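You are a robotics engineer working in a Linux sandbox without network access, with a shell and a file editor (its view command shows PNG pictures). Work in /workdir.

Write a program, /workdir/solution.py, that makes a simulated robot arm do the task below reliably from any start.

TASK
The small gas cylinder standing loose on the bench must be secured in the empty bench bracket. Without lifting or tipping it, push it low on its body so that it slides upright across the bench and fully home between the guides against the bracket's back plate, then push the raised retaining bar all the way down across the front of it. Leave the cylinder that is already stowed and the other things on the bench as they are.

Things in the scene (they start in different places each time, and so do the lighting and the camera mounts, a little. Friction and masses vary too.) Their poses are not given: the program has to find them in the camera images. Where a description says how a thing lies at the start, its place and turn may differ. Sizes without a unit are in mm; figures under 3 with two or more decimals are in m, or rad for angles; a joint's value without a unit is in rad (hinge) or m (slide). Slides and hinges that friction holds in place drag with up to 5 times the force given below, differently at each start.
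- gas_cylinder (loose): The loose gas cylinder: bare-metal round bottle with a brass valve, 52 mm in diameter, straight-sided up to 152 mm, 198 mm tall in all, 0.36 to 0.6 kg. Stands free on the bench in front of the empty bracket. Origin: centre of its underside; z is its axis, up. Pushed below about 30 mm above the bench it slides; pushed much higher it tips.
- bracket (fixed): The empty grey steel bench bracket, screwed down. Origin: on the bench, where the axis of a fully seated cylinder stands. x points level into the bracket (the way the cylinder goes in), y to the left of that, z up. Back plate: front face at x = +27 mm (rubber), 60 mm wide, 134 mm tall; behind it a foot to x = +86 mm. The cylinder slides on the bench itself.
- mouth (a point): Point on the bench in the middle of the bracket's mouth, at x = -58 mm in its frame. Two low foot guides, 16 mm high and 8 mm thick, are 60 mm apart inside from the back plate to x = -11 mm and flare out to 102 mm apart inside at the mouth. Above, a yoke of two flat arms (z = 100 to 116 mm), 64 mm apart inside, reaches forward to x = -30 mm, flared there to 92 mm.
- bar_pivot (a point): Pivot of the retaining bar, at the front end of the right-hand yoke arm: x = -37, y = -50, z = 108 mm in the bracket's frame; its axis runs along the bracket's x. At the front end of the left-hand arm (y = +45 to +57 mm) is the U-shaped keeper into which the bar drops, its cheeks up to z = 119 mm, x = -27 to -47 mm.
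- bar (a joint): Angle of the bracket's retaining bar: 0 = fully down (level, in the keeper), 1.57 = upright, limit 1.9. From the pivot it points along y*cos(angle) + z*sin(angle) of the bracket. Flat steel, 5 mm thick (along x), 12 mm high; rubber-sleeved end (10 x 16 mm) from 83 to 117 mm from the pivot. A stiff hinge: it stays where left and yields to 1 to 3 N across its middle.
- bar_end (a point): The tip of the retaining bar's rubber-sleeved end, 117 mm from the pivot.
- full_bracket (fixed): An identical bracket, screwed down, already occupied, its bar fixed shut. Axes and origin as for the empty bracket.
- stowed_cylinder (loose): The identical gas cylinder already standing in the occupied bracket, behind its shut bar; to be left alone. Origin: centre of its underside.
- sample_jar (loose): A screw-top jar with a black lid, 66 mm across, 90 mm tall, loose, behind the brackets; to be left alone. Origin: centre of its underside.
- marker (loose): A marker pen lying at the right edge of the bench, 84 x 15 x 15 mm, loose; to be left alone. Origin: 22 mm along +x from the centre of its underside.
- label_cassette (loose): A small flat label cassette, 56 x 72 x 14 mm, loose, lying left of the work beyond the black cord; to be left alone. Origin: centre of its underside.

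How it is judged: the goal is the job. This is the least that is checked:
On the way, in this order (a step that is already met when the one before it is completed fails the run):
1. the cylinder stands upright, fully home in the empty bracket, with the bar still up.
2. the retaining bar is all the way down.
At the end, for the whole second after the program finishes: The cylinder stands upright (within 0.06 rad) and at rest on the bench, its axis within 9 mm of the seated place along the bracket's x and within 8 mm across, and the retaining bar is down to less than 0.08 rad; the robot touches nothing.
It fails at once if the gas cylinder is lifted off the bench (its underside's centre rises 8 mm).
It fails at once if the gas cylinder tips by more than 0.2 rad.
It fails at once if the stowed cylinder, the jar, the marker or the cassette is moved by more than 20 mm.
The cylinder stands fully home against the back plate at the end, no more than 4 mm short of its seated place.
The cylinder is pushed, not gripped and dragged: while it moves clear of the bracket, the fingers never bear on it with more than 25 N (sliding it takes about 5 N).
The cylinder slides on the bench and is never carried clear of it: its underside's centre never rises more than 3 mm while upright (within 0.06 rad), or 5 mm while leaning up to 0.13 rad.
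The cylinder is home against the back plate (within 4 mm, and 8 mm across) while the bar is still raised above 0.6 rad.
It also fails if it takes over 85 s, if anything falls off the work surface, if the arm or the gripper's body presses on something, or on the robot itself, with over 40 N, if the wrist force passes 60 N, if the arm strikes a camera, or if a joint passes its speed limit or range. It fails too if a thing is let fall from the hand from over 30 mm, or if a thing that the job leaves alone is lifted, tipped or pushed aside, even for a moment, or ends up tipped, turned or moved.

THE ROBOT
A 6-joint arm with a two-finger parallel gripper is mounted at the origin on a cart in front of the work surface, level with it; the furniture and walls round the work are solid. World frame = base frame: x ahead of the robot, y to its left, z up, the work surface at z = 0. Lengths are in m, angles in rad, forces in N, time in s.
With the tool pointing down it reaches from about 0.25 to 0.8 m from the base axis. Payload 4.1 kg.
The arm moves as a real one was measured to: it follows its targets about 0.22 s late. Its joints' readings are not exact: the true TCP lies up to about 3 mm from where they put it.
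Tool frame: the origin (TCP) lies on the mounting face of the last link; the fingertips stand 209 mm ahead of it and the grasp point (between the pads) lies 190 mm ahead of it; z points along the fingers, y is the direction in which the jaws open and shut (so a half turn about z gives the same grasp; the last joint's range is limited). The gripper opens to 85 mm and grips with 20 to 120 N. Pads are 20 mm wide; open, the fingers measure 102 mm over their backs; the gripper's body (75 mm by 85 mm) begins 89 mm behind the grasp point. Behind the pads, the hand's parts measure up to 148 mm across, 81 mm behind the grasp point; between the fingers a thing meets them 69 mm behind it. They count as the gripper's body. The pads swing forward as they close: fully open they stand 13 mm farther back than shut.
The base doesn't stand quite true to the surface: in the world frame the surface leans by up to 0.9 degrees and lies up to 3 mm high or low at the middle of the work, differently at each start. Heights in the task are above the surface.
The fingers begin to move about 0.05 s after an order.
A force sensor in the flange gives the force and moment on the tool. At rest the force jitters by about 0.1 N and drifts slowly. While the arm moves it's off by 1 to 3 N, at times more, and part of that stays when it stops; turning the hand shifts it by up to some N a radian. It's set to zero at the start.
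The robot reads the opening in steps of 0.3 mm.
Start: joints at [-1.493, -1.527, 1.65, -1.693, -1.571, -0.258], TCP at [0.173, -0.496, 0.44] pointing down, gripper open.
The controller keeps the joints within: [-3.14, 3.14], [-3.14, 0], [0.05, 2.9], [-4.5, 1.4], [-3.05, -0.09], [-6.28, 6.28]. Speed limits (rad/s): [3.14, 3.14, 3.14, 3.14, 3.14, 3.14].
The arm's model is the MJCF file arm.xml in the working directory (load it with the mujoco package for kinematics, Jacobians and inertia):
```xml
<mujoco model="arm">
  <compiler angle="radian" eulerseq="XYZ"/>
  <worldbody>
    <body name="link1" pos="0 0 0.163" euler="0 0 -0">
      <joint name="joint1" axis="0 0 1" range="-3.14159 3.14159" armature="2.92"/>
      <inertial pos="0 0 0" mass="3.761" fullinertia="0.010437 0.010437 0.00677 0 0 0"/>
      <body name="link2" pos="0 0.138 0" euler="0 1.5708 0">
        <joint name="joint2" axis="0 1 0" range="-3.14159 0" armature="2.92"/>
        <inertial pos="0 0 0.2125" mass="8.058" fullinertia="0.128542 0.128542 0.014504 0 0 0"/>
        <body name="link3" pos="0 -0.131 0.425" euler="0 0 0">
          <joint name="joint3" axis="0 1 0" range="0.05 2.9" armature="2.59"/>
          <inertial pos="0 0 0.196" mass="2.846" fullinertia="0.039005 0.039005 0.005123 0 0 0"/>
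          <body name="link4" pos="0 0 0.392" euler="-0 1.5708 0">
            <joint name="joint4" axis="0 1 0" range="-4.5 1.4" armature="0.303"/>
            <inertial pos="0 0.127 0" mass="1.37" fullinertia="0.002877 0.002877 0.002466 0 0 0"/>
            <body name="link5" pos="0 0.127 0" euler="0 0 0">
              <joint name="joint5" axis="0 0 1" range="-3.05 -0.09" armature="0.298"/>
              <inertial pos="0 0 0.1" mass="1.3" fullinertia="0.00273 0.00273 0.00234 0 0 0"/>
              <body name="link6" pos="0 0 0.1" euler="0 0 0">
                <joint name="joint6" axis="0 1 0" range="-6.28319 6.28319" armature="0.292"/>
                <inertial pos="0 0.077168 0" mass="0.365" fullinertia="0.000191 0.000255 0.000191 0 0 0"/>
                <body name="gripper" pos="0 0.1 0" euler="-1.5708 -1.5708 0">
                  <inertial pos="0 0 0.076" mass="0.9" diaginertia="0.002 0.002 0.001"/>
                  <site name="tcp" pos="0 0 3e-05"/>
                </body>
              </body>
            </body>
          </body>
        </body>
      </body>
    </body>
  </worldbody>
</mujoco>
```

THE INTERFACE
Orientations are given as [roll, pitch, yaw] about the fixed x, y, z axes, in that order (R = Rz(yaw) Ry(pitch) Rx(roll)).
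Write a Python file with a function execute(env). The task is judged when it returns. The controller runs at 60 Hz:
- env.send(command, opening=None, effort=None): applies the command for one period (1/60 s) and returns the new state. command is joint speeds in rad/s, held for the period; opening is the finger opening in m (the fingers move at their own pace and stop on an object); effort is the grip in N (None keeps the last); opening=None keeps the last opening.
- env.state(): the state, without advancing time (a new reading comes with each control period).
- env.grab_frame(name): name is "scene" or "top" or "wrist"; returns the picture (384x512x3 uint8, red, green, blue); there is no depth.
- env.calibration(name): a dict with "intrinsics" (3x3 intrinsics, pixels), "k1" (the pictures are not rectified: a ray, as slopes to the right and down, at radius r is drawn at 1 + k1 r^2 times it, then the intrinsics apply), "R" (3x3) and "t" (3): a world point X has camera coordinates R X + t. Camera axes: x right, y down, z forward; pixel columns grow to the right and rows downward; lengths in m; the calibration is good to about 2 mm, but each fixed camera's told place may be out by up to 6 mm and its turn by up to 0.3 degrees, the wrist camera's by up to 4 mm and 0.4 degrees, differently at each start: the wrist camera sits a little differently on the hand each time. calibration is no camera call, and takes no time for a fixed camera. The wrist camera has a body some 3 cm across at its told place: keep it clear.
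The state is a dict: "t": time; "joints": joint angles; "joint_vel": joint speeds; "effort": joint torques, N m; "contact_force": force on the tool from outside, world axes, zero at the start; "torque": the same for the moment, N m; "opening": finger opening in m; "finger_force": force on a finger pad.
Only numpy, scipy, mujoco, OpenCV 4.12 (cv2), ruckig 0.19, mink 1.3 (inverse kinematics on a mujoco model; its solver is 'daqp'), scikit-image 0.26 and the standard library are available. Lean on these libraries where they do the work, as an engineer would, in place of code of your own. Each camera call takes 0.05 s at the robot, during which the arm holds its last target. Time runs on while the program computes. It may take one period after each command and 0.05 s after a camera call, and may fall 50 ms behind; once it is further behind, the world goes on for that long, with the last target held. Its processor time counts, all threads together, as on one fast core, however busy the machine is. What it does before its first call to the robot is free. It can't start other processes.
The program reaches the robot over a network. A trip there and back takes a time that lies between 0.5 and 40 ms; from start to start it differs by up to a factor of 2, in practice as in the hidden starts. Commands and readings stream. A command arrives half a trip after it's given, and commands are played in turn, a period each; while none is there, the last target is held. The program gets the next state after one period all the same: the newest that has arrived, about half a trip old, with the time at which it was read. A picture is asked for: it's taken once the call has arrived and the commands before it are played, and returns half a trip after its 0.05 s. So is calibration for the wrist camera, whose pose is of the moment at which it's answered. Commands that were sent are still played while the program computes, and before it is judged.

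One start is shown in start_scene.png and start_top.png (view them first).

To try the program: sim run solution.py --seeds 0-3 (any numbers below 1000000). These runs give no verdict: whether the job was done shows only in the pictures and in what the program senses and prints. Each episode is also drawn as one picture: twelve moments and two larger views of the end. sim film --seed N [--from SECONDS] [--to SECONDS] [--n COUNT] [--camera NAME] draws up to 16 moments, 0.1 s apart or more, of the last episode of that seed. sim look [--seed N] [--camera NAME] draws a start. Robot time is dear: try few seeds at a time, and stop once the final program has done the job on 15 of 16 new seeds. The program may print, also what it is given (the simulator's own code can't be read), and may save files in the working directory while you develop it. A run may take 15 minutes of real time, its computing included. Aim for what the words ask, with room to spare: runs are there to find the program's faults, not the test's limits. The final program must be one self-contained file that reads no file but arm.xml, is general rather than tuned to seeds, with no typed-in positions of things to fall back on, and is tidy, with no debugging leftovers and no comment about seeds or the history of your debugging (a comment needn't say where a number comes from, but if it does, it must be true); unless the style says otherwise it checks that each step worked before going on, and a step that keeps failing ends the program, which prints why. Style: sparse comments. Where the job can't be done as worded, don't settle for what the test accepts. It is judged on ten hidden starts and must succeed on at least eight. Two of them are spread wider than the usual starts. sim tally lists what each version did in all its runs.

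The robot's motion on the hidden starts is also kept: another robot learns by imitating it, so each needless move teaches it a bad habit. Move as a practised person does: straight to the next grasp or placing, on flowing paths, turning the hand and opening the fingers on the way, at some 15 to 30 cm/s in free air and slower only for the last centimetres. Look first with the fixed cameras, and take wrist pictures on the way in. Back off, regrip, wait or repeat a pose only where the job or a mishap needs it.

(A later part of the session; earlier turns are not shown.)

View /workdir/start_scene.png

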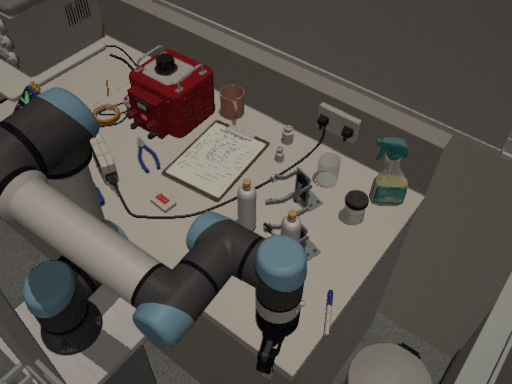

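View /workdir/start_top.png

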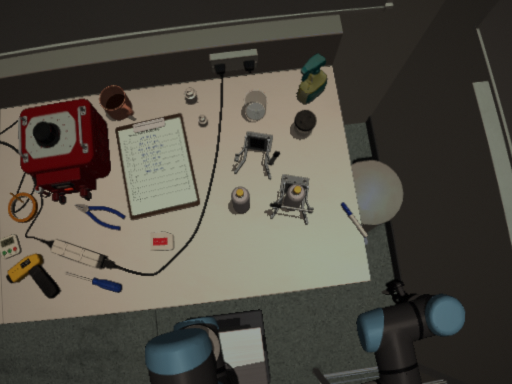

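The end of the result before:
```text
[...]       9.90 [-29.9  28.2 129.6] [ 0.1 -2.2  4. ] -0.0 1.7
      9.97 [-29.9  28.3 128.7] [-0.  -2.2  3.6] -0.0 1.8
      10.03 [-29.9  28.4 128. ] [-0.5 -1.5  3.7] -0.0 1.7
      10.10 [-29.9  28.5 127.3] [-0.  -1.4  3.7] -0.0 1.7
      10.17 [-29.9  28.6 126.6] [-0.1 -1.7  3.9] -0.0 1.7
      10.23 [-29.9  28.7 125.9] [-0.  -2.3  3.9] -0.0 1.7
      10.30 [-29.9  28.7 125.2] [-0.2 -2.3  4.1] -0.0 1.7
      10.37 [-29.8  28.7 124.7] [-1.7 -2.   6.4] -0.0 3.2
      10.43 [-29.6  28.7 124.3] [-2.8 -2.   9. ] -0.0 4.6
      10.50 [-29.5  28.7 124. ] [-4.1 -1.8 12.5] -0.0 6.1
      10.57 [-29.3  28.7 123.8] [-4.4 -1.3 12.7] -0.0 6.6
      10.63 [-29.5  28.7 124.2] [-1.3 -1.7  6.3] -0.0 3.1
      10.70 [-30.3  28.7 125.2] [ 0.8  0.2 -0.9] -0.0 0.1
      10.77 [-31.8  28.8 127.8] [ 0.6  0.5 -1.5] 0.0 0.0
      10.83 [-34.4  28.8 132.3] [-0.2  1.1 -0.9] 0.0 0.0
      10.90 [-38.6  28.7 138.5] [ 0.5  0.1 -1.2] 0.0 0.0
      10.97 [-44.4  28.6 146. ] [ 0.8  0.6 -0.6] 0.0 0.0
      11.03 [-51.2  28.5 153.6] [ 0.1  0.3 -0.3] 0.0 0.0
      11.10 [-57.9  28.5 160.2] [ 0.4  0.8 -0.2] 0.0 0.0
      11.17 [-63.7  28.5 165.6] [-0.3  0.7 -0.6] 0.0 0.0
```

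View /workdir/pics/film_14_3.png

View /workdir/pics/a.png

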